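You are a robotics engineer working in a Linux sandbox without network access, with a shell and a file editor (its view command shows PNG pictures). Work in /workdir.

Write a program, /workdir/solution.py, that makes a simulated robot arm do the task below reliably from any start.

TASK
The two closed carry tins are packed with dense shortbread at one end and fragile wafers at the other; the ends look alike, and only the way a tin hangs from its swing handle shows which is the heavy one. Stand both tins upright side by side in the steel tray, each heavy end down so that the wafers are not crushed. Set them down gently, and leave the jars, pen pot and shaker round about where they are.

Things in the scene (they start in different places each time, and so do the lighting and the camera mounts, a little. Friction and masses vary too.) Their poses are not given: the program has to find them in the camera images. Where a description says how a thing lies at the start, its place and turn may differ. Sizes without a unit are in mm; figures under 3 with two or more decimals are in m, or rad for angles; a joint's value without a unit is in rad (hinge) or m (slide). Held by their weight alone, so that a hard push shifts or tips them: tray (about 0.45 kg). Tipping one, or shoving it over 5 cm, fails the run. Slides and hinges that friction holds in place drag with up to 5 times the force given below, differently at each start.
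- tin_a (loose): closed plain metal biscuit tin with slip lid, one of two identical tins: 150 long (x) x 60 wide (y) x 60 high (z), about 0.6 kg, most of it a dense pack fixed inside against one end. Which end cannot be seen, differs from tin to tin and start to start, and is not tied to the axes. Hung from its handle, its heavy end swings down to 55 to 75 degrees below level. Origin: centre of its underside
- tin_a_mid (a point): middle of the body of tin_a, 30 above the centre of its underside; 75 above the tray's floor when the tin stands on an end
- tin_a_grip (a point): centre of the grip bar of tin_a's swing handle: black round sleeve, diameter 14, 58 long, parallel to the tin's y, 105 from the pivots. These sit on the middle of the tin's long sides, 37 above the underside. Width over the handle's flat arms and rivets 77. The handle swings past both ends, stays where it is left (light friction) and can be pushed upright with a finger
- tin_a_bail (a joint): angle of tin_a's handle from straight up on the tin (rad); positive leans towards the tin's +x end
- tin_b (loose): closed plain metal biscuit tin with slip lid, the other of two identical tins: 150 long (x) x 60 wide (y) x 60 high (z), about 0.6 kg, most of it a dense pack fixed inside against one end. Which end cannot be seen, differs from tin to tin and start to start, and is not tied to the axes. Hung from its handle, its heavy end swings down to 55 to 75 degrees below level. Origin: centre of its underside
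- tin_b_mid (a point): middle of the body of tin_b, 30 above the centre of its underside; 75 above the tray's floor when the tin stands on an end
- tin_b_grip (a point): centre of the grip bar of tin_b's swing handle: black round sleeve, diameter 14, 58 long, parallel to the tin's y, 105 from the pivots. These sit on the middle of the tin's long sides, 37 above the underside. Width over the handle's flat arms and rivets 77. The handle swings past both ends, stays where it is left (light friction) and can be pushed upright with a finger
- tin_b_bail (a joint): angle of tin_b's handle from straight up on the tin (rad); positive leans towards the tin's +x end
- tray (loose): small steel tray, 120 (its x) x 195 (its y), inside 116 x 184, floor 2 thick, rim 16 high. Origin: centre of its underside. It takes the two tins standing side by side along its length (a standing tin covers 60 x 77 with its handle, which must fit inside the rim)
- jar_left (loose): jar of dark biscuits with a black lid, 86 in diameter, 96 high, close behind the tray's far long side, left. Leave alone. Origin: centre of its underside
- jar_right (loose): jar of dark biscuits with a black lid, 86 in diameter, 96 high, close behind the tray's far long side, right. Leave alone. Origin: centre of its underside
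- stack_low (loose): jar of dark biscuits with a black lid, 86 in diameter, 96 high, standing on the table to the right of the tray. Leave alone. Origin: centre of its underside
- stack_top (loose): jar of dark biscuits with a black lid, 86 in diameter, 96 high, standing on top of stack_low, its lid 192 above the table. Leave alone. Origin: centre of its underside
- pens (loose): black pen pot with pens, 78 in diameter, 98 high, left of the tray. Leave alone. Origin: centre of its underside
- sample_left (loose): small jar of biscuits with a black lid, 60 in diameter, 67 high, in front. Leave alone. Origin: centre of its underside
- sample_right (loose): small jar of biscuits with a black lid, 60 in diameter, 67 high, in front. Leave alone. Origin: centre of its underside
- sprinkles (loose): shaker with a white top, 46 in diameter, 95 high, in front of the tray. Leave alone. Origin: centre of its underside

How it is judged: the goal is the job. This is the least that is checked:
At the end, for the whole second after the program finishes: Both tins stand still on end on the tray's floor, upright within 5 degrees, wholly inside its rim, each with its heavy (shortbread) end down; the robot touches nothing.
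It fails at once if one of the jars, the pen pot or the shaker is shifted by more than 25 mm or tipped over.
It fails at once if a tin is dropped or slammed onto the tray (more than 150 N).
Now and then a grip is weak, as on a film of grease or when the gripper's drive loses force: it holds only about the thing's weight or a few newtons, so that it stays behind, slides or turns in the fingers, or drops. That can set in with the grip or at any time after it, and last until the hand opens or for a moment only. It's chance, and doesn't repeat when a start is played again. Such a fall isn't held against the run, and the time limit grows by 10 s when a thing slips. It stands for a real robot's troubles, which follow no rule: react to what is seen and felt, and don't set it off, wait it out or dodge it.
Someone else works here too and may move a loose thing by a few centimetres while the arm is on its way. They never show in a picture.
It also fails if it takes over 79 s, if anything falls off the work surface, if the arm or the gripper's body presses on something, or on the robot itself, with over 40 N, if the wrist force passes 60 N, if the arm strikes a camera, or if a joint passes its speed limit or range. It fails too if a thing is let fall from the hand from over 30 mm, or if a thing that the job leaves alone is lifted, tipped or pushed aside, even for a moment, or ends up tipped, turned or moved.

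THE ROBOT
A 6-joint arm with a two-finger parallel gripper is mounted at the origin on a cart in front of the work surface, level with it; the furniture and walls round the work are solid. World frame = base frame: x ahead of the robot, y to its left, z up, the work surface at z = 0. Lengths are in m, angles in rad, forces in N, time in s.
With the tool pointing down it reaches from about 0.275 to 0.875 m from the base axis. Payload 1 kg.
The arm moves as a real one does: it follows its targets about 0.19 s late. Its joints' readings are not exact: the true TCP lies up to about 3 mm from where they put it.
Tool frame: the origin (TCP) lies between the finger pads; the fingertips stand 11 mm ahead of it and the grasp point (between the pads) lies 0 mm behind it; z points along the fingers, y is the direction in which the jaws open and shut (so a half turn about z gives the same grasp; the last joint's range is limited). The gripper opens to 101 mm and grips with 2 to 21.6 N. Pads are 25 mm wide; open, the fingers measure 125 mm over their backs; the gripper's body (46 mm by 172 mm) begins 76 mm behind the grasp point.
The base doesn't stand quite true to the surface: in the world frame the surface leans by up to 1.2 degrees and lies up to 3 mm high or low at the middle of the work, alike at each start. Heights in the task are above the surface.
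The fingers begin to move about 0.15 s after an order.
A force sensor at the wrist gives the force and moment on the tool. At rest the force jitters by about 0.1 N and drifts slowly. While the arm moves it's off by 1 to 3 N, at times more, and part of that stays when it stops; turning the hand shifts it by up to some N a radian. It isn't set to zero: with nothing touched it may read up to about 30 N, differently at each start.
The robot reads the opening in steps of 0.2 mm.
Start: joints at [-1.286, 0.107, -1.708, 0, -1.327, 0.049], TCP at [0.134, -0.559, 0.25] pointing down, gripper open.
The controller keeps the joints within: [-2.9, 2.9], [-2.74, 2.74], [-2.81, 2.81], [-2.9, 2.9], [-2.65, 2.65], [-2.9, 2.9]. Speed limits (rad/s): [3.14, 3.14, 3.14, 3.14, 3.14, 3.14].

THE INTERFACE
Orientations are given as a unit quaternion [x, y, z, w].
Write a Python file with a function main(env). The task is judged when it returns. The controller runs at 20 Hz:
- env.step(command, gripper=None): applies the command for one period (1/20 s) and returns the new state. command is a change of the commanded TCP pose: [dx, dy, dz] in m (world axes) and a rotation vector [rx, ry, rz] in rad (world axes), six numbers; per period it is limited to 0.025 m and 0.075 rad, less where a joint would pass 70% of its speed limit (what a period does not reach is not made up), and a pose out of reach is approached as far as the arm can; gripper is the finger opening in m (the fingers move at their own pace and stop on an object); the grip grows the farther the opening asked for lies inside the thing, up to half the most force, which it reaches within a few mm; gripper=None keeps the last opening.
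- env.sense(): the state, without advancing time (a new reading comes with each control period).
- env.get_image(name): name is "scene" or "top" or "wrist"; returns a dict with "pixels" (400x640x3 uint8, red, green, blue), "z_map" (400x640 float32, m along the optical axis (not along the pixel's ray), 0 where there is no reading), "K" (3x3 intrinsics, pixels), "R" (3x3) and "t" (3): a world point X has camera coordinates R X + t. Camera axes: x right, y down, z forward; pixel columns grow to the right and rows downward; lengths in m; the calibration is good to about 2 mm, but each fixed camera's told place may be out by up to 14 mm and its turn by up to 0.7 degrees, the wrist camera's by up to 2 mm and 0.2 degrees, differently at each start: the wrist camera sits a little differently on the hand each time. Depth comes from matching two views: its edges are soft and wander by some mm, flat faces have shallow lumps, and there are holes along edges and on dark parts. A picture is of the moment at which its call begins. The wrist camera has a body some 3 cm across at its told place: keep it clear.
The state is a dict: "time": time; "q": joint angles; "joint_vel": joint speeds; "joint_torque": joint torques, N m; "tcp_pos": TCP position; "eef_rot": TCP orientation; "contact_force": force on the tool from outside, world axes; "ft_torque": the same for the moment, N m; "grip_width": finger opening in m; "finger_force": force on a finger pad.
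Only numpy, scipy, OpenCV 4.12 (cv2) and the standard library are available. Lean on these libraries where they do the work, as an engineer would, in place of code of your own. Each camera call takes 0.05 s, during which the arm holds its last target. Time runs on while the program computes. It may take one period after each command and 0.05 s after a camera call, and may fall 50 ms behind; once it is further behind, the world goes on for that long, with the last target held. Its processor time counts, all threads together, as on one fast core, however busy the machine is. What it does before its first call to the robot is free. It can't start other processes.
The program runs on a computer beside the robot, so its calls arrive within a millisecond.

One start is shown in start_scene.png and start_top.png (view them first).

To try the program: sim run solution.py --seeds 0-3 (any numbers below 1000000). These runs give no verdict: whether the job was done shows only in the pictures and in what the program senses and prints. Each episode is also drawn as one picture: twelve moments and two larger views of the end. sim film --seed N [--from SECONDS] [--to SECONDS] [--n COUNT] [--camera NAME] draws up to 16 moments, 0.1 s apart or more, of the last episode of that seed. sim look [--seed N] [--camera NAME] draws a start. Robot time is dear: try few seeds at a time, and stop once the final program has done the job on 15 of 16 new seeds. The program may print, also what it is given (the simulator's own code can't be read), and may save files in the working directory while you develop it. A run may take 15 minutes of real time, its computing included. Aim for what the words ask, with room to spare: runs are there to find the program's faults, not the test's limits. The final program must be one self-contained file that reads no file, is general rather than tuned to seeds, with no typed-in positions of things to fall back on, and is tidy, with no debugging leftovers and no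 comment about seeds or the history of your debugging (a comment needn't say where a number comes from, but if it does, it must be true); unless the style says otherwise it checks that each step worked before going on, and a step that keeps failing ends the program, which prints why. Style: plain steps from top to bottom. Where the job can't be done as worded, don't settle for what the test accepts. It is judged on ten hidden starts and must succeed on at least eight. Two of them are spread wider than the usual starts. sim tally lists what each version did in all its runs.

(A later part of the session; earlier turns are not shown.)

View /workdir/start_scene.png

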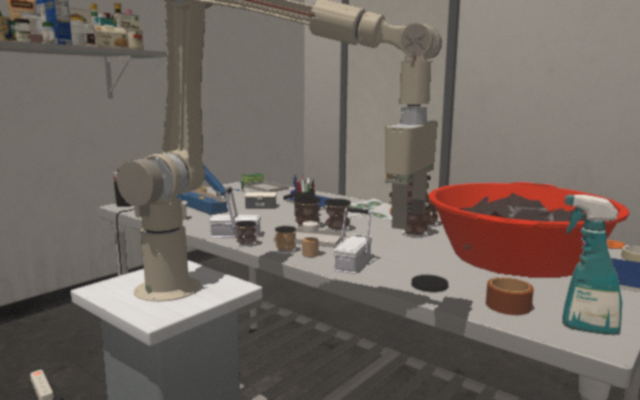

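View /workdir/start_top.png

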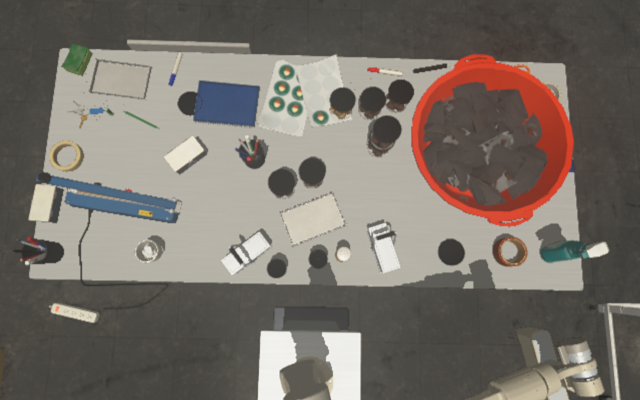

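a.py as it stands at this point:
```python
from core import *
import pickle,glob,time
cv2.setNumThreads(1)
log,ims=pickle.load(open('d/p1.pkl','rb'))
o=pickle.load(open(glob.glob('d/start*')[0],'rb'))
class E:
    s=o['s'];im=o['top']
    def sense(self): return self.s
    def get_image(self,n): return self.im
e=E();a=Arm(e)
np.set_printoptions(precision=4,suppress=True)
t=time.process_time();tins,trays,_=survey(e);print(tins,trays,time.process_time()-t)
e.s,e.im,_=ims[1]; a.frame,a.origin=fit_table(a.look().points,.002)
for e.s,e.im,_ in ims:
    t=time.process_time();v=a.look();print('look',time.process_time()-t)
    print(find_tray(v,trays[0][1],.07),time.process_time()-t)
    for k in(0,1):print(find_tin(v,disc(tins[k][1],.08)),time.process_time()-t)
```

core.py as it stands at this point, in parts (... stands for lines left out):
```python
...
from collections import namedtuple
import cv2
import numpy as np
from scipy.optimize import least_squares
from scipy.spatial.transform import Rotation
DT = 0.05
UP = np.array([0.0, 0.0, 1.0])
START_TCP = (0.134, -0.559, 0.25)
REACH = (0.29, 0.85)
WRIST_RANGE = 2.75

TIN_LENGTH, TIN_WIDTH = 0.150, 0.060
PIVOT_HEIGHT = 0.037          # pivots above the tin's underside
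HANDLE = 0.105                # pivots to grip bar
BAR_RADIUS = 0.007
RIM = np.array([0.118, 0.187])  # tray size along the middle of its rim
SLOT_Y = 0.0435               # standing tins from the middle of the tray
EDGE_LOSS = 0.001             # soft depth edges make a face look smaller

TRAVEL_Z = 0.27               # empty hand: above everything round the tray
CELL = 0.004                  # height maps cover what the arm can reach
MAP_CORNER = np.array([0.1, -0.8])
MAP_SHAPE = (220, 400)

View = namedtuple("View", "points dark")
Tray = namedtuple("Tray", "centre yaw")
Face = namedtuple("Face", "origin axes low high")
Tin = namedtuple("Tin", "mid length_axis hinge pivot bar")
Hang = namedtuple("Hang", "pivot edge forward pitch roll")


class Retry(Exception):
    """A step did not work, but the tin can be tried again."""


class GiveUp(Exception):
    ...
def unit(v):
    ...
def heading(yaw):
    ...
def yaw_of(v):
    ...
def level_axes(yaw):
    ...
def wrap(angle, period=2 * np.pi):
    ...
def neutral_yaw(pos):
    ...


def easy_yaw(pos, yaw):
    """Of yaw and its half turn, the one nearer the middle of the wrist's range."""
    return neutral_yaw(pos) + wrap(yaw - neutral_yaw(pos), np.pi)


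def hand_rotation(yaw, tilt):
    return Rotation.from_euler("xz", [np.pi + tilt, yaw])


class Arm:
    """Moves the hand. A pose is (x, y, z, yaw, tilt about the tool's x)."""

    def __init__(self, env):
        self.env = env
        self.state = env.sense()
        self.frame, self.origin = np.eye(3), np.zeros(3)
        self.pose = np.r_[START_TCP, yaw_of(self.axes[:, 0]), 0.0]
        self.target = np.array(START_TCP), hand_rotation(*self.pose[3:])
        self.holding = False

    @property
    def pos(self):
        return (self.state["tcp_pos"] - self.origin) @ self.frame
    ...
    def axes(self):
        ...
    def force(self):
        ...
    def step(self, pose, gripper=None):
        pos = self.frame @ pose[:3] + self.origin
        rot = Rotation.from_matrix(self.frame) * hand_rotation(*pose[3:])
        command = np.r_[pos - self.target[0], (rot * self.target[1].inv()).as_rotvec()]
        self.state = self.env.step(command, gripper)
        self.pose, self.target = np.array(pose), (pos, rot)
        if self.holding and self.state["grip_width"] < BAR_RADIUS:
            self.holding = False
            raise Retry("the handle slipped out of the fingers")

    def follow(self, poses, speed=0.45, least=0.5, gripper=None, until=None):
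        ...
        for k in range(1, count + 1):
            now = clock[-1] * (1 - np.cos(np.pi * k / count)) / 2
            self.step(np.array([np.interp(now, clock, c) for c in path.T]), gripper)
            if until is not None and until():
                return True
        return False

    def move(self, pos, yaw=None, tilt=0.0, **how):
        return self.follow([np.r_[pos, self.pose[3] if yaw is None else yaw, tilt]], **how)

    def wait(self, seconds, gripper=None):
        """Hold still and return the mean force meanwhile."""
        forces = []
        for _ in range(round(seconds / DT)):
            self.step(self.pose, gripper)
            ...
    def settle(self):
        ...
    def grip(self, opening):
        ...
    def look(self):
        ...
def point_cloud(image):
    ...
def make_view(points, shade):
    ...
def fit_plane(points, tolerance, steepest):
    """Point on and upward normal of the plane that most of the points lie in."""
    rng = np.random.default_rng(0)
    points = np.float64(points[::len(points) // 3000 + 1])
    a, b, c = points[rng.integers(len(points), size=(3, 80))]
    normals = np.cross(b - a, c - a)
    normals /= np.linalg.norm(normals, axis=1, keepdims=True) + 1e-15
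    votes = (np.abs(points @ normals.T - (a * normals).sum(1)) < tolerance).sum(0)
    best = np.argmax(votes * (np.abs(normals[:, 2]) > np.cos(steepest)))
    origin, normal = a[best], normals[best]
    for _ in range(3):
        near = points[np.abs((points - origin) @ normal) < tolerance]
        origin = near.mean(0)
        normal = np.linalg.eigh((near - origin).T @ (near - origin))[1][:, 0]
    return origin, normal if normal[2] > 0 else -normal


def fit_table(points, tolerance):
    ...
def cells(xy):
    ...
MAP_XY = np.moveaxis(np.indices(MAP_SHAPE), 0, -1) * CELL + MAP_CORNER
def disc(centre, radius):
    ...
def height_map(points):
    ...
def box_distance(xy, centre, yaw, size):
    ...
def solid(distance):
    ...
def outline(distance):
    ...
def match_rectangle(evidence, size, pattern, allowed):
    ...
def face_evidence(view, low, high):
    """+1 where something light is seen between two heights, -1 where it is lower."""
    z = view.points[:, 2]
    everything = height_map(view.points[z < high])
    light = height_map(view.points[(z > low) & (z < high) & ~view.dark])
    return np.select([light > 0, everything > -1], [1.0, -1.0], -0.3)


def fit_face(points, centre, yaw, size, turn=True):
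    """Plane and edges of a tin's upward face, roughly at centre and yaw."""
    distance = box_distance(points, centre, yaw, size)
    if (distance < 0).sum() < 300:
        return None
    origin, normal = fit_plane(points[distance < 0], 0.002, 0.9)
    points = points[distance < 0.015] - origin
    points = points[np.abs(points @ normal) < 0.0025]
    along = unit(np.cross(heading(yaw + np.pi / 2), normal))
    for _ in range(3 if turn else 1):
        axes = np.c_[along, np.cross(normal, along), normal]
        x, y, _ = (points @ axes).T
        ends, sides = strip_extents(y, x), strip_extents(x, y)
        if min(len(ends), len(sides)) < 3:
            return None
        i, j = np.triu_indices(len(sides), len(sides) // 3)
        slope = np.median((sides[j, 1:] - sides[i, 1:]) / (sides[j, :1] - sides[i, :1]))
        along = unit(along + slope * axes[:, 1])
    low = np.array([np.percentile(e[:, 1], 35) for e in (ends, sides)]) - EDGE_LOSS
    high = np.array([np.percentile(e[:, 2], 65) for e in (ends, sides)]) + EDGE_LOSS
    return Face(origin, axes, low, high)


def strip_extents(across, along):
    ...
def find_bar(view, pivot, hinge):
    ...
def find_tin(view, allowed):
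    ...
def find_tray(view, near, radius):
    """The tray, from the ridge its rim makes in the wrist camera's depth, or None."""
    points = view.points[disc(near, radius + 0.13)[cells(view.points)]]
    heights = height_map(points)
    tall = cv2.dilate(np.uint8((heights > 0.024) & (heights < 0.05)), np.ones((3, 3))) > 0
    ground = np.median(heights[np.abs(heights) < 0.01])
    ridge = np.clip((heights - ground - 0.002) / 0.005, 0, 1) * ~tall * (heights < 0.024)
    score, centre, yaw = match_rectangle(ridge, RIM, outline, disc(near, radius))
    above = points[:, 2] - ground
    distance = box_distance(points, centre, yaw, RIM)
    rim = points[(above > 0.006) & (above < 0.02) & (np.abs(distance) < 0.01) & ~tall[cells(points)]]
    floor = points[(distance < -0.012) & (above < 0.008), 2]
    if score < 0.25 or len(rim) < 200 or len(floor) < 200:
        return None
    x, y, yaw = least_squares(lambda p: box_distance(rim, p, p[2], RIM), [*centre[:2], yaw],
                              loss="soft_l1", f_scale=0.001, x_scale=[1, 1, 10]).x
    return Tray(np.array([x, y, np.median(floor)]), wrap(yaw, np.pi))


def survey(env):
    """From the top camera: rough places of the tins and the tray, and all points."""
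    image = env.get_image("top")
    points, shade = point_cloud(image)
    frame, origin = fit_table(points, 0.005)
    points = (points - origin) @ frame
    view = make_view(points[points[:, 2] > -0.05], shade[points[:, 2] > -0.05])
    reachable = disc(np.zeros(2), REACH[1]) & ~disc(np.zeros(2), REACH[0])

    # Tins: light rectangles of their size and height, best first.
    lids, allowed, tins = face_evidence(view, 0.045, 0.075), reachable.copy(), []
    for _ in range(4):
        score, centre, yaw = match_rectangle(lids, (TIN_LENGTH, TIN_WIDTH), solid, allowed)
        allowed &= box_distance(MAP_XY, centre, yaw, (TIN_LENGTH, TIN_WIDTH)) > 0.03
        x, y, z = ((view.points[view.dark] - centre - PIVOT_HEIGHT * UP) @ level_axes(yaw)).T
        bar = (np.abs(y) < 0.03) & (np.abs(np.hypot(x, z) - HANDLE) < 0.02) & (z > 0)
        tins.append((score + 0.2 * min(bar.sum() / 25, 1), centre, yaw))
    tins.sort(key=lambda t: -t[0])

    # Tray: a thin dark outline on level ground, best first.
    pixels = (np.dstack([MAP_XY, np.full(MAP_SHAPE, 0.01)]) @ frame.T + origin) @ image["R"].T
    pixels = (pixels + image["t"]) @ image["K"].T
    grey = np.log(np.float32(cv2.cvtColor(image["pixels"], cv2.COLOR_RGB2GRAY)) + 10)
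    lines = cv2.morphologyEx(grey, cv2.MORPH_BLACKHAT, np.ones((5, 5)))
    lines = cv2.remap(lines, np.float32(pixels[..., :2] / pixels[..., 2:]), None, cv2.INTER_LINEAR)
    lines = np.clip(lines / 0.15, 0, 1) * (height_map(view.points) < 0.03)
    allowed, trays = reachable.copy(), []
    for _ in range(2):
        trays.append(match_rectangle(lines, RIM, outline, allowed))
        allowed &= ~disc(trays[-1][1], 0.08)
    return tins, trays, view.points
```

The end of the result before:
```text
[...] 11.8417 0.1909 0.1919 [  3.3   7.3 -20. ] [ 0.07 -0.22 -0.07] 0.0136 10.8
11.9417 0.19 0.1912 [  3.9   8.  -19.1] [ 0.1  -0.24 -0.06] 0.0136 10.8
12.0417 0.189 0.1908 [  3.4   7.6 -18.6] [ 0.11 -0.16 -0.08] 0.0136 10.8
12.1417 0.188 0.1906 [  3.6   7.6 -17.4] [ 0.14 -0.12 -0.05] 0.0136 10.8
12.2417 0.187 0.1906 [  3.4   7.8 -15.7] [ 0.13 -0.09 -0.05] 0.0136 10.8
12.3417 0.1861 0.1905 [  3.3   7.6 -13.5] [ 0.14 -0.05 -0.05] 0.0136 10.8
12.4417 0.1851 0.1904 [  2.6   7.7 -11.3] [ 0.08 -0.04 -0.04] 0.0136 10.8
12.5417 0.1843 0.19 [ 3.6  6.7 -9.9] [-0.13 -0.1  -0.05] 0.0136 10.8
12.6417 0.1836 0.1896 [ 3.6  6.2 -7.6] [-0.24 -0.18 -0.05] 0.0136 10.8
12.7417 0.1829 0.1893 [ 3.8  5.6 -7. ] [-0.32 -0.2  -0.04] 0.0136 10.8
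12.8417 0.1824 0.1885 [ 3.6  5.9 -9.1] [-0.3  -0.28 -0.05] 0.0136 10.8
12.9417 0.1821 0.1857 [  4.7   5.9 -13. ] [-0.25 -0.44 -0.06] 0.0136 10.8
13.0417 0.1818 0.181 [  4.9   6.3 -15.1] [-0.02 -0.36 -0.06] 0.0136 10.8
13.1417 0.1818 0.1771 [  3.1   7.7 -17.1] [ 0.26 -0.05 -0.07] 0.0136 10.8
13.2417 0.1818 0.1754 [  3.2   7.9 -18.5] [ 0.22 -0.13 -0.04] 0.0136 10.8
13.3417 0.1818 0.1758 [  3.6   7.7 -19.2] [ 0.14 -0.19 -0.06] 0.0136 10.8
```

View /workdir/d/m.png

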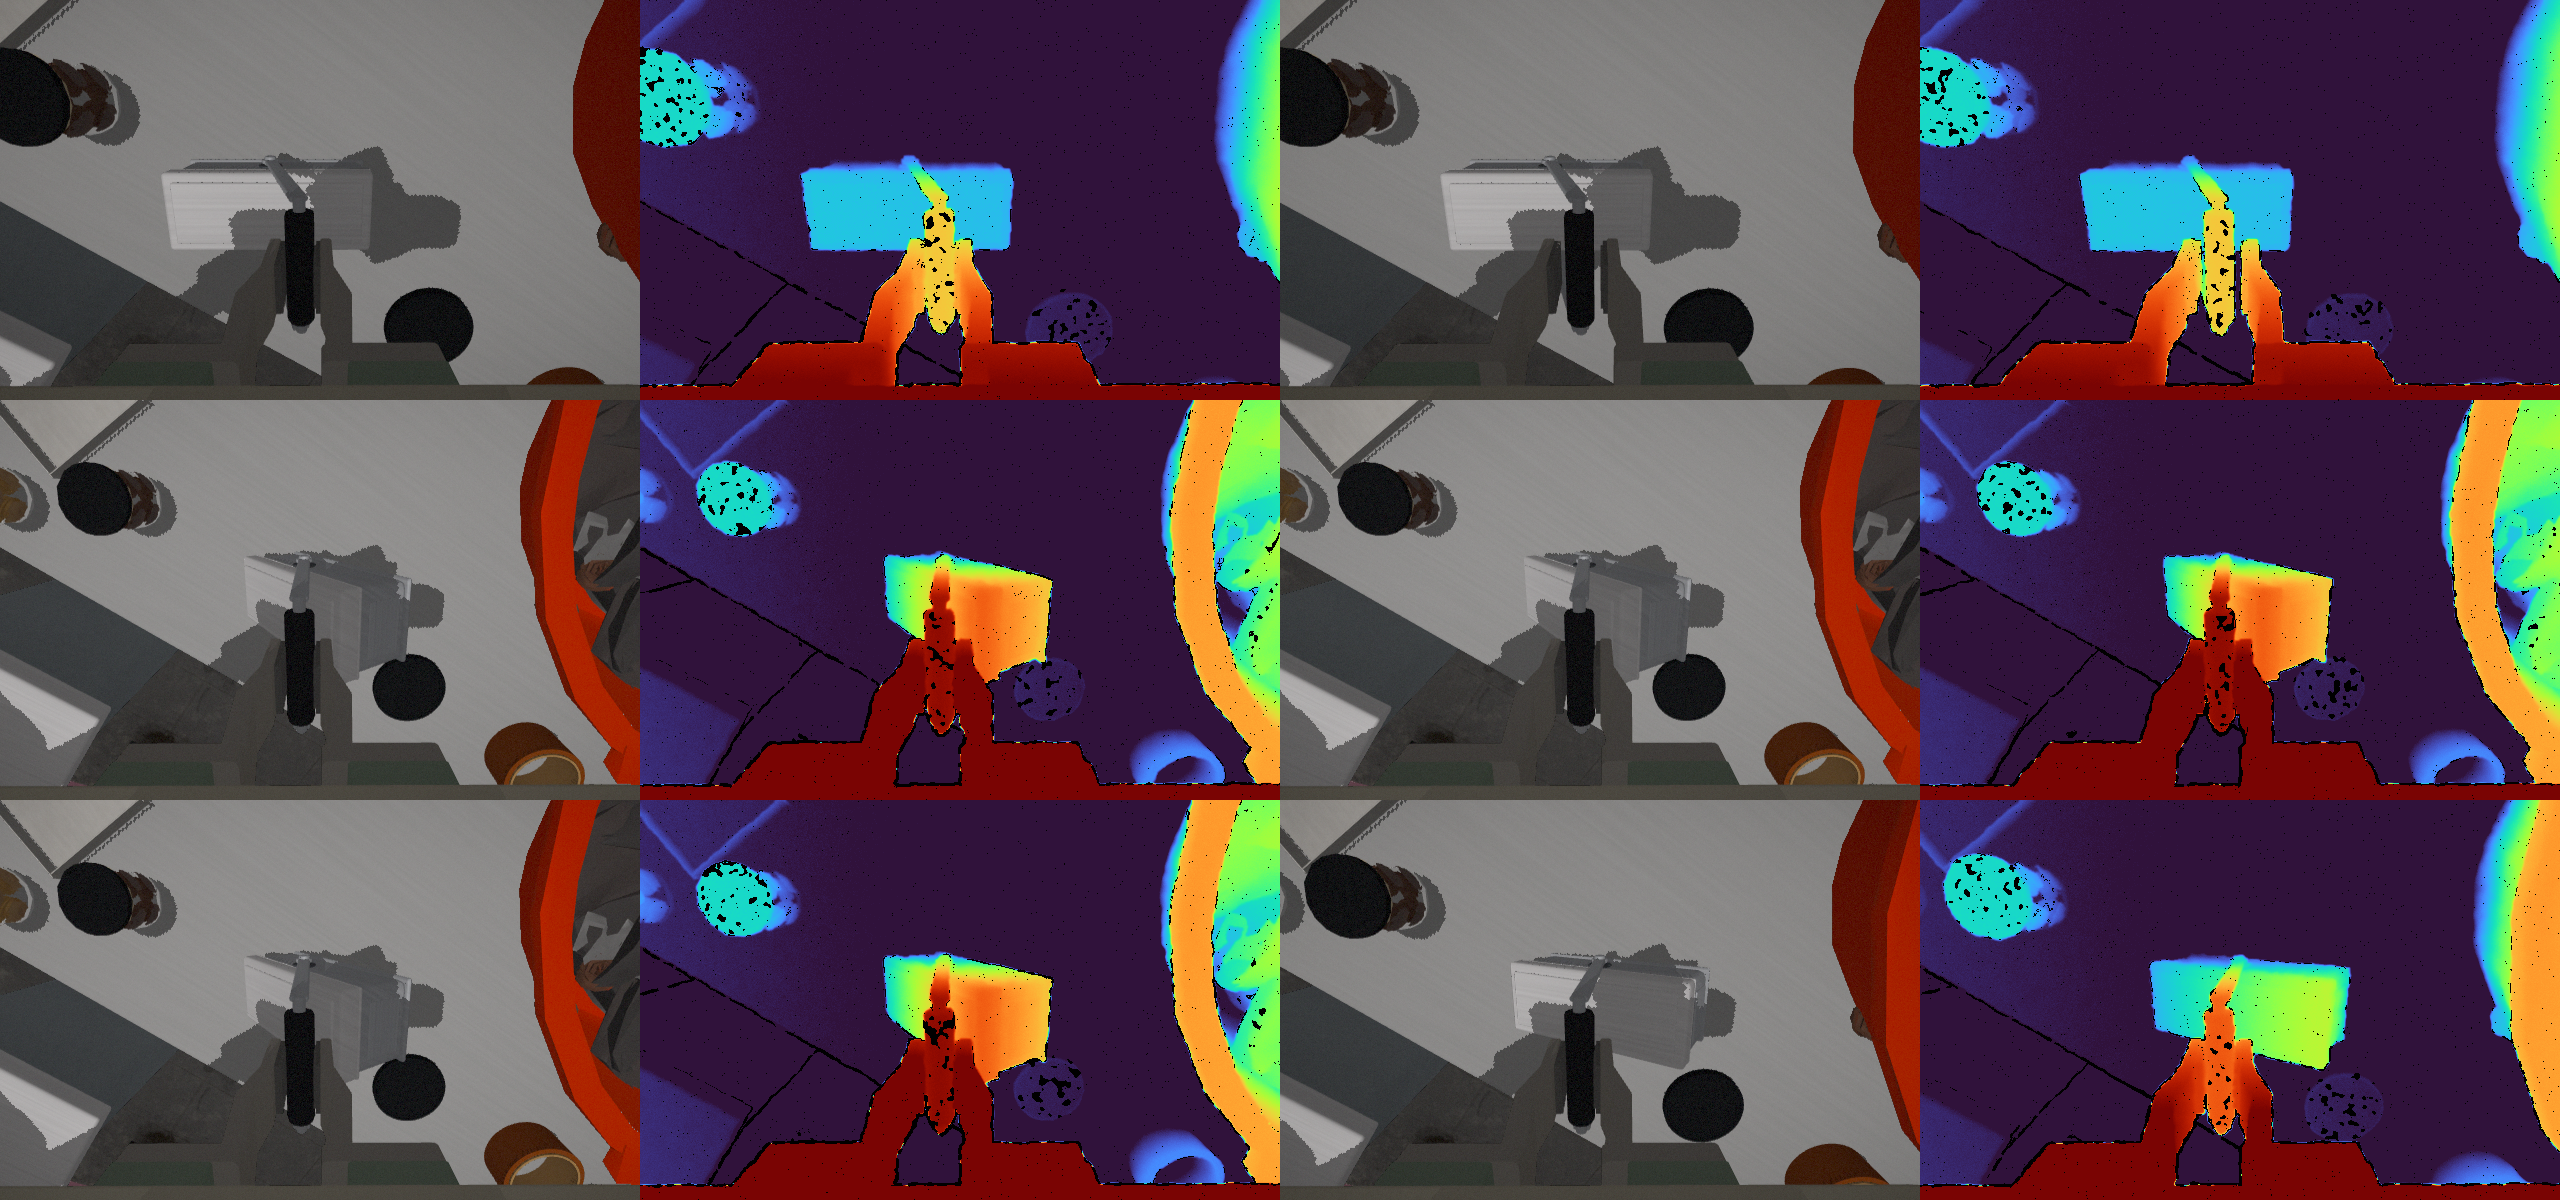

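```bash
cd /workdir; python3 - <<'E'
s=open('core.py').read()
def rep(a,b):
    global s
    assert s.count(a)==1,a
    s=s.replace(a,b)
rep('''def hand_rotation(yaw, tilt):
    return Rotation.from_euler("xz", [np.pi + tilt, yaw])''','''def hand_rotation(yaw, tilt, roll):
    return Rotation.from_euler("xyz", [np.pi + tilt, roll, yaw])''')
rep("(x, y, z, yaw, tilt about the tool's x).","(x, y, z, yaw, tilt about the bar, roll about the jaws).")
rep("yaw_of(self.axes[:, 0]), 0.0]","yaw_of(self.axes[:, 0]), 0.0, 0.0]")
rep('''    def move(self, pos, yaw=None, tilt=0.0, **how):
        return self.follow([np.r_[pos, self.pose[3] if yaw is None else yaw, tilt]], **how)
''','''    def move(self, pos, yaw, tilt=0.0, **how):
        return self.follow([np.r_[pos, yaw, tilt, 0.0]], **how)

    def shift(self, offset, **how):
        return self.follow([self.pose + np.r_[offset, 0, 0, 0]], **how)
''')
rep("size, turn=True)","size)");rep("range(3 if turn else 1)","range(3)")
rep('''RIM = np.array([0.118, 0.187])  # tray size along the middle of its rim
''','''HANDLE_WIDTH = 0.077
BITE = 0.002                  # the bar is held this far behind the TCP
TRAY_INSIDE = (0.116, 0.184)
RIM = (0.118, 0.187)          # tray size along the middle of its rim
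''')
rep('''CELL = 0.004 ''','''HOVER = 0.028                 # a carried tin's low edge: clear of the rim
CELL = 0.004 ''')
rep('''    return tins, trays, view.points
''','''    between = (tins[0][1] + tins[1][1]) / 2
    trays.sort(key=lambda t: 0.5 * np.linalg.norm(t[1] - between) - t[0])
    return [Spot(*t[1:]) for t in tins[:2]], [Spot(*t[1:]) for t in trays], view.points
''')
rep("for _ in range(2):\n        trays","for _ in range(3):\n        trays")
rep("on level ground, best first.","on level ground, the likelier for being near the tins.")
rep('Tray = namedtuple("Tray", "centre yaw")','Spot = namedtuple("Spot", "centre yaw")');rep("return Tray(","return Spot(")
s+='''
def find_hang(arm, view):
    """How the tin hangs in the hand, from a fit of its outline to the depth points."""
    axes = level_axes(arm.pose[3])
    local = (view.points - arm.pos) @ axes
    local = local[(np.abs(local[:, 0]) < 0.06) & (view.points[:, 2] > 0.025)
                  & (np.hypot(local[:, 1], local[:, 2] + HANDLE) < 0.095)
                  & (local[:, 2] < -0.018) & (local[:, 2] > -0.14)]
    middle = local[np.abs(local[:, 0]) < 0.022]
    if len(middle) < 500:
        raise Retry("no tin is seen hanging from the hand")
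    middle = middle[::len(middle) // 700 + 1]

    def tin_axes(lean, roll):
        return Rotation.from_euler("xy", [lean, roll]).as_matrix()

    def misfit(p):
        _, y, z = np.abs((middle - [0, p[0], p[1]]) @ tin_axes(p[2], p[3])).T
        return np.maximum(y - TIN_WIDTH / 2, z - TIN_LENGTH / 2)

    guesses = [(y, z - HANDLE, lean, 0.0) for lean in np.linspace(-0.8, 0.8, 11)
               for y in np.linspace(-0.02, 0.02, 5) for z in (-0.009, -0.003, 0.003)]
    guess = min(guesses, key=lambda p: np.minimum(np.abs(misfit(p)), 0.008).sum())
    fit = least_squares(misfit, guess, loss="cauchy", f_scale=0.001, x_scale=[1, 1, 20, 20],
                        max_nfev=30)
    if np.mean(np.abs(fit.fun) < 0.003) < 0.7:
        raise Retry("what hangs from the hand does not look like a tin")
    y, z, lean, roll = fit.x

    # The edges of the upper end fix where the tin is along the bar and across it.
    a, b, c = ((local - [0, y, z]) @ tin_axes(lean, roll)).T
    on_end = (np.abs(c - TIN_LENGTH / 2) < 0.0025) & (np.abs(b) < TIN_WIDTH / 2)
    strips = strip_extents(b[on_end], a[on_end])
    if len(strips) < 3:
        raise Retry("the upper end of the tin is not seen")
    hinge, across, length = (axes @ tin_axes(lean, roll)).T
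    mid = arm.pos + axes @ [0, y, z] + hinge * (np.median(strips[:, 2]) + EDGE_LOSS - TIN_WIDTH / 2)
    sign = 1 if lean > 0 else -1
    edge = mid - length * TIN_LENGTH / 2 - sign * across * TIN_WIDTH / 2
    return Hang(mid, edge, sign, abs(lean), roll)


# ---------------------------------------------------------------- keeping clear

class Table:
    """What is known of the table: the tray, the two tins and a map of heights."""

    def __init__(self, tray, tins, points):
        self.tray, self.tins = tray, tins
        self.heights = np.maximum(height_map(points), 0)

    def update(self, view):
        seen = height_map(view.points)
        self.heights = np.where(seen > -1, seen, self.heights)

    def forget(self, centre, yaw, size):
        self.heights[box_distance(MAP_XY, centre, yaw, size) < 0] = 0

    def obstacles(self, margin, ignore=False):
        """Heights of everything taller than the tray, widened by a margin."""
        width = 2 * round(margin / CELL) + 1
        tall = np.uint8((self.heights > 0.024) & np.logical_not(ignore))
        tall &= cv2.boxFilter(tall, -1, (3, 3), normalize=False) > 2
        return cv2.dilate(self.heights * tall,
                          cv2.getStructuringElement(cv2.MORPH_ELLIPSE, (width, width)))


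def hand_tilt(table, tin, yaw):
    """The least tilt at which the hand clears the things round the tin's bar."""
    own = box_distance(MAP_XY, tin.mid, yaw, (0.095, 0.17)) < 0
    own |= box_distance(MAP_XY, tin.bar, yaw, (0.095, 0.04)) < 0
    obstacles = table.obstacles(0.008, own)
    body = [(x, y, -0.076) for x in (-0.023, 0, 0.023) for y in np.linspace(-0.086, 0.086, 19)]
    fingers = [(x, s * (0.03 + 0.3 * back), -back) for x in (-0.012, 0.012) for s in (-1, 1)
               for back in np.linspace(-0.011, 0.07, 8)]

    def clearance(tilt):
        points = tin.bar + hand_rotation(yaw, tilt, 0).apply(body + fingers)
        below = obstacles[cells(points)]
        return np.min(points[:, 2] - below, where=below > 0, initial=0.02)

    tilt = max((0, -0.2, 0.2, -0.4, 0.4, -0.6, 0.6), key=clearance)
    if clearance(tilt) < 0:
        raise Retry("there is no room for the hand at the handle")
    return tilt


def tin_underside(arm, hang):
    """Points under the hanging tin: x, y from the hand, z above the tin's low edge."""
    edge = (hang.edge - arm.pos) @ level_axes(arm.pose[3]) * [1, 1, 0]
    sin, cos = np.sin(hang.lean), np.cos(hang.lean)
    section = [(-d * sin, d * cos) for d in np.linspace(0, TIN_LENGTH, 9)]
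    section += [(d * cos, d * sin) for d in np.linspace(0.015, TIN_WIDTH, 4)]
    return edge + [(x, hang.sign * y, z) for y, z in section
                   for x in np.linspace(-HANDLE_WIDTH / 2, HANDLE_WIDTH / 2, 5)]


def height_needed(obstacles, underside, route):
    """Least height of the tin's low edge along rows of (x, y, yaw); below 0 if all is clear."""
    xy = (route[:, :1] + 1j * route[:, 1:2]
          + np.exp(1j * route[:, 2:]) * (underside[:, 0] + 1j * underside[:, 1]))
    below = obstacles[cells(np.dstack([xy.real, xy.imag]))]
    return np.max(below + 0.02 - underside[:, 2], where=below > 0, initial=-1)


def slot_centre(table, which):
    """Where a tin is to stand: on its own side of the tray, midway in the room there."""
    axes = level_axes(table.tray.yaw)
    own, other = ((table.tins[k].centre - table.tray.centre) @ axes for k in (which, 1 - which))
    if abs(other[0]) < TRAY_INSIDE[0] / 2 and abs(other[1]) < TRAY_INSIDE[1] / 2:
        y = -np.sign(other[1]) * (TRAY_INSIDE[1] / 2 + HANDLE_WIDTH / 2 - abs(other[1])) / 2
    else:
        y = np.sign(own[1] - other[1]) * SLOT_Y
    return np.array([0.0, y, 0.0])


def hand_over(arm, hang, tray, slot, yaw):
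    """Hand (x, y, yaw) near the given yaw from which the tin rolls up into the slot."""
    yaw += wrap(tray.yaw + np.pi / 2 - yaw, np.pi)
    edge = (hang.edge - arm.pos) @ level_axes(arm.pose[3])
    standing = edge + [0, hang.sign * TIN_WIDTH / 2, 0]
    return np.r_[(tray.centre + level_axes(tray.yaw) @ slot - level_axes(yaw) @ standing)[:2], yaw]


def plan_carry(arm, table, hang, slot):
    """A low, short route to just outside the slot, its height, and the slot to use."""
    underside, obstacles = tin_underside(arm, hang), table.obstacles(0.012)
    round_tray = table.obstacles(0.012, box_distance(MAP_XY, *table.tray, RIM) < 0)
    start, plans = arm.pose[[0, 1, 3]], []
    u = np.linspace(0, 1, 41)[:, None]
    bends = [0 * UP] + [r * heading(k * np.pi / 4) for r in (0.04, 0.08, 0.13) for k in range(8)]
    for quarter in (-np.pi / 2, np.pi / 2):
        # The leaning tin overhangs one long side of the tray: find room for it.
        yaw, choices = neutral_yaw(table.tray.centre) + quarter, []
        for x in (0.0, -0.007, 0.007, -0.014, 0.014):
            goal = hand_over(arm, hang, table.tray, [x, slot[1], 0], yaw)
            choices.append((max(height_needed(round_tray, underside, goal[None]), 0), abs(x), x))
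        overlap, _, x = min(choices)
        goal = hand_over(arm, hang, table.tray, [x, slot[1] + 0.014 * np.sign(slot[1]), 0], yaw)
        for bend in bends:
            for first, last in ((0, 1), (0, 0.6), (0.3, 0.8)):
                route = start + u * (goal - start) + np.sin(np.pi * u) * bend
                turned = (1 - np.cos(np.pi * np.clip((u - first) / (last - first), 0, 1))) / 2
                route[:, 2:] = start[2] + (u if last == 1 else turned) * (goal[2] - start[2])
                radius = np.hypot(*route.T[:2])
                if (radius.min() < REACH[0] or radius.max() > REACH[1]
                        or np.abs(route[:, 2] - neutral_yaw(route.T)).max() > WRIST_RANGE):
                    continue
                height = max(height_needed(obstacles, underside, route), HOVER)
                cost = (20 * overlap + height + abs(x) + 0.15 * np.linalg.norm(bend)
                        + 0.008 * abs(goal[2] - start[2]) * (1 if last == 1 else 2.5))
                plans.append((cost, route, height, np.array([x, slot[1], 0])))
    if not plans:
        raise GiveUp("no route to the tray is within the arm's reach")
    return min(plans, key=lambda p: p[0])[1:]


# ---------------------------------------------------------------- the steps

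def look_from_above(arm, centre, yaw):
    """Take the empty hand over a place, high above everything, and look."""
    if arm.pose[2] < TRAVEL_Z - 0.03:
        arm.shift((TRAVEL_Z - 0.015 - arm.pose[2]) * UP, speed=0.3)
    bearings = np.linspace(yaw_of(arm.pose), yaw_of(centre), 15)
    radii = np.linspace(np.hypot(*arm.pose[:2]), np.clip(np.hypot(*centre[:2]), *REACH), 15)
    path = np.linspace(arm.pose, [0, 0, TRAVEL_Z, easy_yaw(centre, yaw), 0, 0], 15)
    path[:, 0], path[:, 1] = radii * np.cos(bearings), radii * np.sin(bearings)
    arm.follow(path, gripper=0.07)
    arm.settle()
    return arm.look()


def study_table(env, arm):
    """Find everything roughly from the top camera, then the tray and the surface closely."""
    tins, candidates, points = survey(env)
    for rough in candidates:
        view = look_from_above(arm, rough.centre, rough.yaw)
        arm.frame, arm.origin = fit_table(view.points @ arm.frame.T + arm.origin, 0.002)
        view = arm.look()
        tray = find_tray(view, rough.centre, 0.09)
        if tray is not None:
            break
    else:
        raise GiveUp("the tray was not found")

    # Line the top camera's map up with what the wrist camera sees.
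    seen, far = height_map(view.points), height_map(points)
    rows, cols = np.nonzero((seen > -1)[9:-9, 9:-9])
    raised, far_raised = seen[rows + 9, cols + 9] > 0.04, cv2.medianBlur(far, 3) > 0.04
    steps = min(np.ndindex(19, 19), key=lambda s: np.sum(far_raised[rows + s[0], cols + s[1]] ^ raised))
    offset = np.r_[(9 - np.array(steps)) * CELL, 0]
    table = Table(tray, [Spot(t.centre + offset, t.yaw + np.pi / 2) for t in tins], points + offset)
    table.update(view)
    return table


def see_tin(table, which, view, radius):
    """Find a tin near where it was last known to be, and note its place."""
    table.update(view)
    allowed = disc(table.tins[which].centre, radius) & ~disc(table.tins[1 - which].centre, 0.045)
    tin = find_tin(view, allowed) if allowed.any() else None
    if tin is not None:
        table.tins[which] = Spot(tin.mid, yaw_of(tin.hinge))
    return tin


def visit_tin(arm, table, which):
    """Go over a tin and find it, from a second side if need be."""
    centre, yaw = table.tins[which]
    for turn in (0, np.pi / 2):
        view = look_from_above(arm, centre + 0.025 * heading(easy_yaw(centre, yaw + turn)), yaw + turn)
        tin = see_tin(table, which, view, 0.14)
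        if tin is not None:
            if np.linalg.norm((centre - table.tray.centre)[:2]) < 0.12:
                table.tray = find_tray(view, table.tray.centre, 0.07) or table.tray
            return tin
    raise Retry("the tin is not seen")


def room_to_rim(tin, tray):
    """Least gap between a standing tin with its handle and the inside of the rim."""
    across = np.cross(tin.hinge, UP)
    corners = [tin.mid + (a * HANDLE_WIDTH * tin.hinge + b * TIN_WIDTH * across) / 2
               for a in (-1, 1) for b in (-1, 1)]
    return -box_distance(np.array(corners), *tray, TRAY_INSIDE).max()


def stands_in_tray(tin, tray):
    """Upright on the floor, inside the rim, and leaving room for the other tin."""
    _, y, z = (tin.mid - tray.centre) @ level_axes(tray.yaw)
    return (tin.length_axis[2] > np.cos(0.07) and abs(z - TIN_LENGTH / 2) < 0.005
            and room_to_rim(tin, tray) > 0.001 and abs(y) > 0.033)


def raise_handle(arm, table, tin):
    """Put the fingers round the bar and swing the handle upright."""
    yaw = arm.pose[3] + wrap(yaw_of(tin.hinge) - arm.pose[3], np.pi)
    side = unit(np.cross(tin.hinge, UP))
    top = np.cross(side, tin.hinge)
    lean = np.arctan2((tin.bar - tin.pivot) @ side, (tin.bar - tin.pivot) @ top)
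    tilt = hand_tilt(table, tin, yaw)

    def arc(first, last):
        return [np.r_[tin.pivot + HANDLE * (np.sin(a) * side + np.cos(a) * top) - BITE * UP,
                      yaw, tilt * a / lean, 0] for a in np.linspace(first, last, 12)[1:]]

    at_bar = np.r_[tin.bar[:2], max(tin.bar[2] - BITE, 0.014 + 0.03 * abs(tilt))]
    above = at_bar - 0.035 * hand_rotation(yaw, tilt, 0).apply(UP)
    free = arm.wait(0.1, 0.036)
    arm.follow([np.r_[above[:2], max(above[2], arm.pose[2] - 0.02), yaw, tilt, 0],
                np.r_[above, yaw, tilt, 0]], speed=0.25, least=0.3)
    if arm.move(at_bar, yaw, tilt, speed=0.1, until=lambda: arm.force[2] - free[2] > 8):
        raise Retry("the fingers met something on the way to the handle")
    arm.settle()
    steep = 1.0  # a handle leaning more than this is pulled up, not pushed
    if abs(lean) > steep:
        if arm.grip(0.0) < BAR_RADIUS:
            raise Retry("the fingers missed the handle")
        arm.follow(arc(lean, np.sign(lean) * 0.85), speed=0.12)
        arm.settle()
    arm.grip(0.019)
    arm.follow(arc(lean if abs(lean) <= steep else np.sign(lean) * 0.85, 0), speed=0.13, least=0.2)
    arm.settle()


def pick_up(arm, table, which, tin):
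    """Lift a tin by its handle until it hangs free. Returns how it hangs."""
    for _ in range(3):
        yaw = arm.pose[3] + wrap(yaw_of(tin.hinge) - arm.pose[3], np.pi)
        if abs(yaw - neutral_yaw(tin.mid)) > 2:
            yaw = easy_yaw(tin.mid, yaw)
        arm.move(tin.pivot + (HANDLE + 0.045) * UP + 0.01 * heading(yaw), yaw, speed=0.25)
        arm.settle()
        before, tin = tin, see_tin(table, which, arm.look(), 0.08)
        if tin is None or tin.bar is None:
            raise Retry("the tin and its handle are not seen from close by")
        if np.linalg.norm(tin.mid - before.mid) < 0.012:
            break
    raise_handle(arm, table, tin)

    # The bar must now lie squarely between the pads.
    view = arm.look()
    x, y, z = ((view.points[view.dark] - arm.pos) @ arm.axes).T
    now = see_tin(table, which, view, 0.08)
    if now is not None and abs((now.mid - tin.mid) @ tin.hinge) > 0.007:
        raise Retry("the tin has moved")
    empty = arm.wait(0.15)
    if abs(arm.grip(0.0) - 2 * BAR_RADIUS) > 0.004:
        raise Retry("the fingers did not close on the bar")

    arm.holding = True
    table.forget(tin.mid, yaw, (HANDLE_WIDTH + 0.016, TIN_LENGTH + 0.02))
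    table.forget(tin.bar, yaw, (HANDLE_WIDTH + 0.016, 0.04))
    hanging = HANDLE + np.hypot(TIN_LENGTH / 2, PIVOT_HEIGHT) + HOVER - BITE
    arm.shift((hanging - arm.pose[2]) * UP, speed=0.07)
    arm.settle()
    if (empty - arm.wait(0.15))[2] < 2.5:
        raise Retry("the tin's weight is not felt")
    return look_in_hand(arm, table)[0]


def look_in_hand(arm, table):
    """See how the tin hangs, and map what is round it."""
    view = arm.look()
    hang = find_hang(arm, view)
    held = box_distance(view.points, hang.mid, arm.pose[3],
                        (HANDLE_WIDTH + 0.016, TIN_WIDTH + TIN_LENGTH * np.sin(hang.lean) + 0.01)) < 0
    held &= view.points[:, 2] > 0.02
    view = View(view.points[~held], view.dark[~held])
    table.update(view)
    return hang, view


def carry_to_tray(arm, table, hang, slot):
    """Bring the hanging tin to just above its slot. Returns how it hangs there."""
    if abs(hang.roll) > 0.05:
        arm.follow([arm.pose - [0, 0, 0, 0, 0, hang.roll]], least=0.8)
        arm.settle()
        hang, _ = look_in_hand(arm, table)

    for _ in range(3):
        route, height, slot = plan_carry(arm, table, hang, slot)
        if height - hang.edge[2] > 0.006:
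            arm.shift((height - hang.edge[2]) * UP, speed=0.15)
        arm.follow([np.r_[x, y, arm.pose[2], yaw, arm.pose[4:]] for x, y, yaw in route],
                   speed=0.22, least=1.2)
        arm.settle()
        hang, view = look_in_hand(arm, table)
        expected, tray = table.tray, find_tray(view, table.tray.centre, 0.08)
        if tray is not None:
            table.tray = tray
            if np.linalg.norm(tray.centre - expected.centre) < 0.012:
                break
    else:
        raise GiveUp("the tray is no longer seen where it was")

    # Tin and tray are seen in one picture, so the arm's own error drops out.
    for _ in range(4):
        x, y, yaw = hand_over(arm, hang, table.tray, slot, arm.pose[3])
        error = np.r_[[x, y] - arm.pos[:2], 0, yaw - arm.pose[3], 0, 0]
        if np.linalg.norm(error[:2]) < 0.003 and hang.edge[2] < HOVER + 0.01:
            return hang, error
        arm.follow([arm.pose + error], speed=0.06, least=0.7)
        if hang.edge[2] > HOVER + 0.006:
            arm.wait(0.15)
            arm.shift((HOVER - hang.edge[2]) * UP, speed=0.12)
        arm.settle()
        hang, view = look_in_hand(arm, table)
        table.tray = find_tray(view, table.tray.centre, 0.03) or table.tray
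    raise GiveUp("the tin could not be lined up with its place in the tray")


def roll_upright(arm, hang, hanging_force):
    """Swing the pivots over the tin's low edge, leaving part of its weight on that edge."""
    radius = np.hypot(TIN_LENGTH / 2, PIVOT_HEIGHT)
    upright = np.arctan2(PIVOT_HEIGHT, TIN_LENGTH / 2)
    forward = hang.sign * heading(arm.pose[3] + np.pi / 2)
    ease = (1 + np.cos(np.linspace(0, np.pi, 12 + int(45 * hang.lean)))) / 2
    angles = upright - hang.lean * ease
    path = radius * (np.outer(np.sin(angles), forward) + np.outer(np.cos(angles), UP))
    for change in np.diff(path, axis=0):
        load = arm.force[2] - hanging_force[2]
        give = np.clip(0.00008 * (load - 4.0), -0.0003, 0.001)
        arm.step(arm.pose + np.r_[change + give * UP, 0, 0, 0])
    arm.settle()


def stand_up(arm, table, hang, error):
    """Lower the tin onto its low edge, roll it upright and let go."""
    hanging_force = arm.wait(0.15)

    def touched():
        return arm.force[2] - hanging_force[2] > 2.5

    floor = table.tray.centre[2]
    arm.follow([arm.pose + error + np.r_[(floor + 0.005 - hang.edge[2]) * UP, 0, 0, 0]], speed=0.04)
    for _ in range(40):
        arm.step(arm.pose - [0, 0, 0.0005, 0, 0, 0])
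        if touched():
            break
    hang = find_hang(arm, arm.look())
    for _ in range(4):
        roll_upright(arm, hang, hanging_force)
        hang = find_hang(arm, arm.look())
        if hang.lean < 0.05:
            break
    else:
        raise Retry("the tin would not come upright")
    arm.holding = False
    arm.grip(0.04)
    return hang


def let_go(arm):
    """After a failed step: lower whatever is still held until it rests, and open the hand."""
    if arm.holding:
        arm.holding = False
        arm.shift((0.14 - arm.pose[2]) * UP, speed=0.04, until=lambda: arm.force[2] > arm.empty[2] - 1.5)
    arm.grip(0.04)


def place_tin(arm, table, which):
    """Work on one tin until it is seen standing in the tray. True if it had to be handled."""
    for attempt in range(5):
        try:
            tin = visit_tin(arm, table, which)
            if stands_in_tray(tin, table.tray):
                print(f"Tin {which + 1} stands in the tray, "
                      f"{1000 * room_to_rim(tin, table.tray):.0f} mm from the rim.")
                return attempt
            slot = slot_centre(table, which)
            hang = pick_up(arm, table, which, tin)
            try:
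                hang, error = carry_to_tray(arm, table, hang, slot)
                stand_up(arm, table, hang, error)
            finally:
                table.tins[which] = Spot(arm.pos, arm.pose[3])
        except Retry as trouble:
            print(f"Tin {which + 1} at {arm.state['time']:.1f} s: {trouble}.")
            let_go(arm)
    raise GiveUp(f"tin {which + 1} could not be stood in the tray")


def main(env):
    cv2.setNumThreads(1)
    arm = Arm(env)
    try:
        table = study_table(env, arm)
        place_tin(arm, table, 0)
        place_tin(arm, table, 1)
        place_tin(arm, table, 0)
        print("Done: both tins stand in the tray.")
    except GiveUp as reason:
        print(f"Stopped: {reason}.")
'''
rep('"pivot edge forward pitch roll"','"mid edge sign lean roll"')
rep("    empty = arm.wait(0.15)","    arm.empty = arm.wait(0.15)");rep("(empty - arm","(arm.empty - arm")
rep('''        self.holding = False

    @property
    def pos''','''        self.holding = False
        self.empty = self.force  # the wrist's reading with nothing in the hand

    @property
    def pos''')
rep('''    view = arm.look()
    x, y, z = ((view.points[view.dark] - arm.pos) @ arm.axes).T
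    now = see_tin(table, which, view, 0.08)''','''    now = see_tin(table, which, arm.look(), 0.08)''')
open('solution.py','w').write(s)
E
cat > dbg.py <<'E'

import pickle, time as _t
np.set_printoptions(precision=4,suppress=True,linewidth=200)
class Rec:
    def __init__(s,e): s.e=e; s.log=[]; s.ims=[]; s.t=0
    def sense(s): return s.e.sense()
    def step(s,c,g=None):
        r=s.e.step(c,g); s.t=r['time']; s.log.append((r,np.array(c))); return r
    def get_image(s,n):
        st=s.e.sense(); i=s.e.get_image(n); s.ims.append((n,st,i,_A[0].frame,_A[0].origin,_A[0].pose)); return i
_A=[];_R=[]
_i=Arm.__init__
def _init(s,e): _i(s,e); _A[:]=[s]
Arm.__init__=_init
def _w(name,fmt):
    f=globals()[name]
    def g(*a,**k):
        r=f(*a,**k)
        print('%5.1f %s'%(_R[0].t,name),fmt(r,a) if r is not None or name in('roll_upright',) else None); return r
    globals()[name]=g
def _tin(r,a):
    b=None if r.bar is None else (round(np.degrees(np.arccos(unit(r.bar-r.pivot)[2]))),round(1e3*np.linalg.norm(r.bar-r.pivot)))
    return f'{r.mid} yaw {wrap(yaw_of(r.hinge),np.pi):.3f} lz {r.length_axis[2]:.3f} bar {b}'
if VERB:
    _w('survey',lambda r,a:f'{[t.centre[:2] for t in r[0]+r[1]]}')
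    _w('find_tray',lambda r,a:f'{r.centre} {r.yaw:.3f}')
    _w('find_hang',lambda r,a:f'mid {(r.mid-a[0].pos)@level_axes(a[0].pose[3])} edge {r.edge} lean {r.sign*np.degrees(r.lean):.1f} roll {np.degrees(r.roll):.1f} F {(a[0].force-a[0].empty).round(1)}')
    _w('find_tin',_tin)
_w('hand_tilt',lambda r,a:f'{r} {_tin(a[1],0)}')
_w('plan_carry',lambda r,a:f'h {r[1]:.3f} slot {r[2]} turn {r[0][-1,2]-r[0][0,2]:.2f} lean {np.degrees(a[2].lean):.0f}')
_s=stands_in_tray
def stands_in_tray(tin,tray):
    if tin.length_axis[2]>.7: print('   in tray',(tin.mid-tray.centre)@level_axes(tray.yaw),'skew %.1f tilt %.1f'%(np.degrees(wrap(yaw_of(tin.hinge)-tray.yaw-np.pi/2,np.pi)),np.degrees(np.arccos(tin.length_axis[2]))))
    return _s(tin,tray)
_main=main
def main(env):
    r=Rec(env); _R[:]=[r]
    try: _main(r)
    finally:
        n='d/r%d.pkl'%(_t.time()*1000%1e8); print(n); pickle.dump((r.log,r.ims),open(n,'wb'))
E
cat > run.sh <<'E'
#!/bin/bash
(cat solution.py; echo "VERB=${2:-0}"; cat dbg.py $3) > dev.py; sim run dev.py --seeds $1
E
chmod +x run.sh; bash run.sh 0-1 1
```

```text
seed 0: ran (45.53 s, 0.53 s of it while the program computed)
  peaks (forces smoothed over 0.04 s; joint_speed as a share of its limit): {'wrist_N': 7.42, 'joint_speed': 0.54}
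  printed:
      0.0 survey [array([ 0.468, -0.28 ]), array([0.592, 0.22 ]), array([0.5  , 0.052]), array([0.356, 0.652]), array([0.464, 0.648])]
      3.3 find_tray [0.4913 0.0558 0.0016] -0.378
      5.3 find_tin [ 0.4592 -0.2773  0.0312] yaw 0.614 lz -0.002 bar (38, 107)
      6.4 find_tin [ 0.4611 -0.2798  0.0312] yaw 0.599 lz -0.002 bar (37, 106)
      6.4 hand_tilt 0 [ 0.4611 -0.2798  0.0312] yaw 0.599 lz -0.002 bar (37, 106)
      9.5 find_tin [ 0.461  -0.2788  0.0312] yaw 0.609 lz 0.002 bar None
     12.1 find_hang mid [-0.004  -0.0046 -0.1064] edge [ 0.4532 -0.2739  0.0278] lean 31.8 roll 0.3 F [-0.5  0.3 -6.8]
     12.1 plan_carry h 0.091 slot [ 0.     -0.0435  0.    ] turn -2.55 lean 32
     16.1 find_hang mid [-0.0049 -0.0046 -0.1062] edge [0.4429 0.0146 0.092 ] lean 31.7 roll 0.8 F [ 0.3  0.8 -6.8]
     16.1 find_tray [0.4958 0.0562 0.0022] -0.379
     18.2 find_hang mid [-0.0043 -0.0042 -0.1063] edge [0.453  0.0261 0.0285] lean 31.9 roll 0.6 F [ 0.5  0.6 -6.7]
     18.2 find_tray [0.4955 0.0559 0.002 ] -0.382
     20.0 find_hang mid [-0.0043 -0.0052 -0.1063] edge [0.4504 0.0269 0.0018] lean 31.7 roll 0.5 F [-0.3  0.7 -3.7]
     21.9 find_hang mid [-0.0056 -0.0074 -0.1021] edge [0.4554 0.0271 0.002 ] lean 5.5 roll 1.4 F [ 0.2  1.  -3.6]
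     22.9 find_hang mid [-0.0062 -0.005  -0.1014] edge [0.4623 0.0262 0.0015] lean 2.3 roll 1.9 F [-0.7  1.5 -0.6]
     27.8 find_tin [0.4774 0.0098 0.0768] yaw 1.193 lz 1.000 bar (6, 107)
     27.8 find_tray [0.4914 0.052  0.0018] -0.376
       in tray [ 0.0025 -0.0444  0.075 ] skew -0.1 tilt 1.3
    Tin 1 stands in the tray, 9 mm from the rim.
     29.2 find_tin [0.5761 0.2208 0.0286] yaw 1.212 lz 0.003 bar (18, 106)
     30.2 find_tin [0.5765 0.2206 0.0286] yaw 1.211 lz 0.004 bar (18, 106)
     30.2 hand_tilt 0 [0.5765 0.2206 0.0286] yaw 1.211 lz 0.004 bar (18, 106)
     32.7 find_tin [0.5768 0.2208 0.0287] yaw 1.211 lz 0.003 bar None
     35.3 find_hang mid [-0.0061  0.0069 -0.1048] edge [0.5653 0.2183 0.0283] lean -19.6 roll 1.4 F [-0.1 -0.1 -5.3]
     35.3 plan_carry h 0.028 slot [0.     0.0431 0.    ] turn -0.02 lean 20
     36.8 find_hang mid [-0.0056  0.0067 -0.1049] edge [0.4863 0.1178 0.0288] lean -19.7 roll 0.9 F [-0.1 -0.2 -5.6]
     36.8 find_tray [0.4931 0.0514 0.0015] -0.374
     37.8 find_hang mid [-0.006   0.0069 -0.1049] edge [0.4797 0.1015 0.0286] lean -19.5 roll 1.1 F [-0.3 -0.1 -5.4]
     37.8 find_tray [0.4927 0.0516 0.0013] -0.378
     39.8 find_hang mid [-0.0068  0.0064 -0.1046] edge [0.4801 0.101  0.0013] lean -18.3 roll 1.9 F [-0.4 -0.5 -2.7]
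     41.2 find_hang mid [-0.0061  0.0105 -0.102 ] edge [0.4788 0.103  0.0009] lean -1.7 roll 1.7 F [-1.2  0.5  4.4]
     43.0 find_tin [0.5078 0.0991 0.0762] yaw 1.201 lz 1.000 bar (5, 107)
     43.0 find_tray [0.4924 0.0513 0.0015] -0.379
       in tray [-0.0034  0.0501  0.0747] skew 0.6 tilt 1.5
    Tin 2 stands in the tray, 3 mm from the rim.
     44.1 find_tin [0.4775 0.0095 0.0767] yaw 1.203 lz 1.000 bar (6, 107)
     44.1 find_tray [0.492  0.0523 0.0017] -0.380
       in tray [ 0.0024 -0.0452  0.075 ] skew 0.7 tilt 1.4
    Tin 1 stands in the tray, 8 mm from the rim.
    Done: both tins stand in the tray.
    d/r16408574.pkl
seed 1: ran (42.67 s, 0.62 s of it while the program computed)
  peaks (forces smoothed over 0.04 s; joint_speed as a share of its limit): {'wrist_N': 6.19, 'joint_speed': 0.54}
  printed:
      0.0 survey [array([0.468, 0.24 ]), array([ 0.556, -0.24 ]), array([0.536, 0.028]), array([0.332, 0.668]), array([0.412, 0.704])]
      3.2 find_tray [0.5452 0.012  0.0016] 0.368
      4.6 find_tin [0.4741 0.2228 0.029 ] yaw 0.224 lz -0.002 bar (15, 106)
      5.7 find_tin [0.4746 0.2229 0.0289] yaw 0.223 lz -0.001 bar (15, 106)
      5.7 hand_tilt 0 [0.4746 0.2229 0.0289] yaw 0.223 lz -0.001 bar (15, 106)
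      8.1 find_tin [0.4748 0.2227 0.0289] yaw 0.224 lz -0.001 bar None
     10.8 find_hang mid [-0.0071  0.0068 -0.1047] edge [0.4648 0.2338 0.0286] lean -17.3 roll 1.7 F [-0.2  0.4 -6.1]
     10.8 plan_carry h 0.028 slot [0.     0.0435 0.    ] turn -1.43 lean 17
     12.8 find_hang mid [-0.0067  0.0066 -0.1047] edge [0.553  0.0758 0.029 ] lean -17.3 roll 1.4 F [-0.1  0.  -5.6]
     12.8 find_tray [0.55   0.0128 0.0015] 0.371
     13.7 find_hang mid [-0.0065  0.0068 -0.1047] edge [0.5622 0.064  0.0288] lean -17.3 roll 1.3 F [ 0.  -0.4 -5.9]
     13.7 find_tray [0.5498 0.0127 0.0016] 0.370
     15.7 find_hang mid [-0.0066  0.0065 -0.1046] edge [0.5626 0.0639 0.0016] lean -17.4 roll 1.4 F [-0.3 -0.2 -3.4]
     17.1 find_hang mid [-0.0041  0.0066 -0.1027] edge [0.5629 0.0609 0.0009] lean -1.4 roll 1.1 F [ 0.5  0.2 -1.3]
     18.9 find_tin [0.5356 0.0469 0.0765] yaw -1.208 lz 1.000 bar (2, 107)
     18.9 find_tray [0.5499 0.0129 0.0017] 0.368
       in tray [-0.0012  0.0368  0.0748] skew -0.3 tilt 1.3
    Tin 1 stands in the tray, 16 mm from the rim.
     21.4 find_tin [ 0.562  -0.2568  0.0304] yaw 0.503 lz 0.001 bar (22, 106)
     22.3 find_tin [ 0.5623 -0.2569  0.0304] yaw 0.492 lz 0.002 bar (22, 105)
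     22.3 hand_tilt 0 [ 0.5623 -0.2569  0.0304] yaw 0.492 lz 0.002 bar (22, 105)
     24.9 find_tin [ 0.5621 -0.2569  0.0303] yaw 0.488 lz 0.001 bar None
     27.5 find_hang mid [-0.0043  0.0062 -0.1058] edge [ 0.5594 -0.2602  0.0274] lean -27.2 roll 0.7 F [-0.1 -0.2 -5.6]
     27.5 plan_carry h 0.028 slot [ 0.     -0.0468  0.    ] turn 1.45 lean 27
     29.6 find_hang mid [-0.0043  0.0062 -0.1058] edge [ 0.5445 -0.0546  0.029 ] lean -27.5 roll 0.4 F [-0.2 -0.5 -5.2]
     29.6 find_tray [0.5462 0.0078 0.002 ] 0.372
     30.5 find_hang mid [-0.0046  0.0063 -0.1058] edge [ 0.535  -0.0471  0.0279] lean -27.2 roll 0.4 F [-0.  -0.2 -5.2]
     30.5 find_tray [0.5463 0.0078 0.0019] 0.374
     32.4 find_hang mid [-0.0037  0.0065 -0.1058] edge [ 0.5354 -0.0455  0.0017] lean -27.1 roll 0.2 F [-1.1  0.  -2.2]
     34.2 find_hang mid [ 0.0292  0.0029 -0.1032] edge [ 0.53   -0.0126  0.0011] lean -3.8 roll 1.2 F [-1.3 -0.9 -4. ]
    Tin 2 at 35.1 s: what hangs from the hand does not look like a tin.
     40.1 find_tin [ 0.5705 -0.0257  0.0769] yaw -1.173 lz 1.000 bar (2, 107)
     40.1 find_tray [0.549  0.0129 0.002 ] 0.368
       in tray [ 0.0062 -0.0438  0.0749] skew 1.7 tilt 1.5
    Tin 2 stands in the tray, 9 mm from the rim.
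     41.2 find_tin [0.5354 0.0472 0.0765] yaw -1.221 lz 1.000 bar (2, 107)
     41.2 find_tray [0.5496 0.0129 0.0017] 0.368
       in tray [-0.0009  0.037   0.0748] skew -1.1 tilt 1.3
    Tin 1 stands in the tray, 16 mm from the rim.
    Done: both tins stand in the tray.
    d/r16407509.pkl
seed 0 drawn, picture: /workdir/pics/film_5_0.png
seed 1 drawn, picture: /workdir/pics/film_5_1.png
2 run
```

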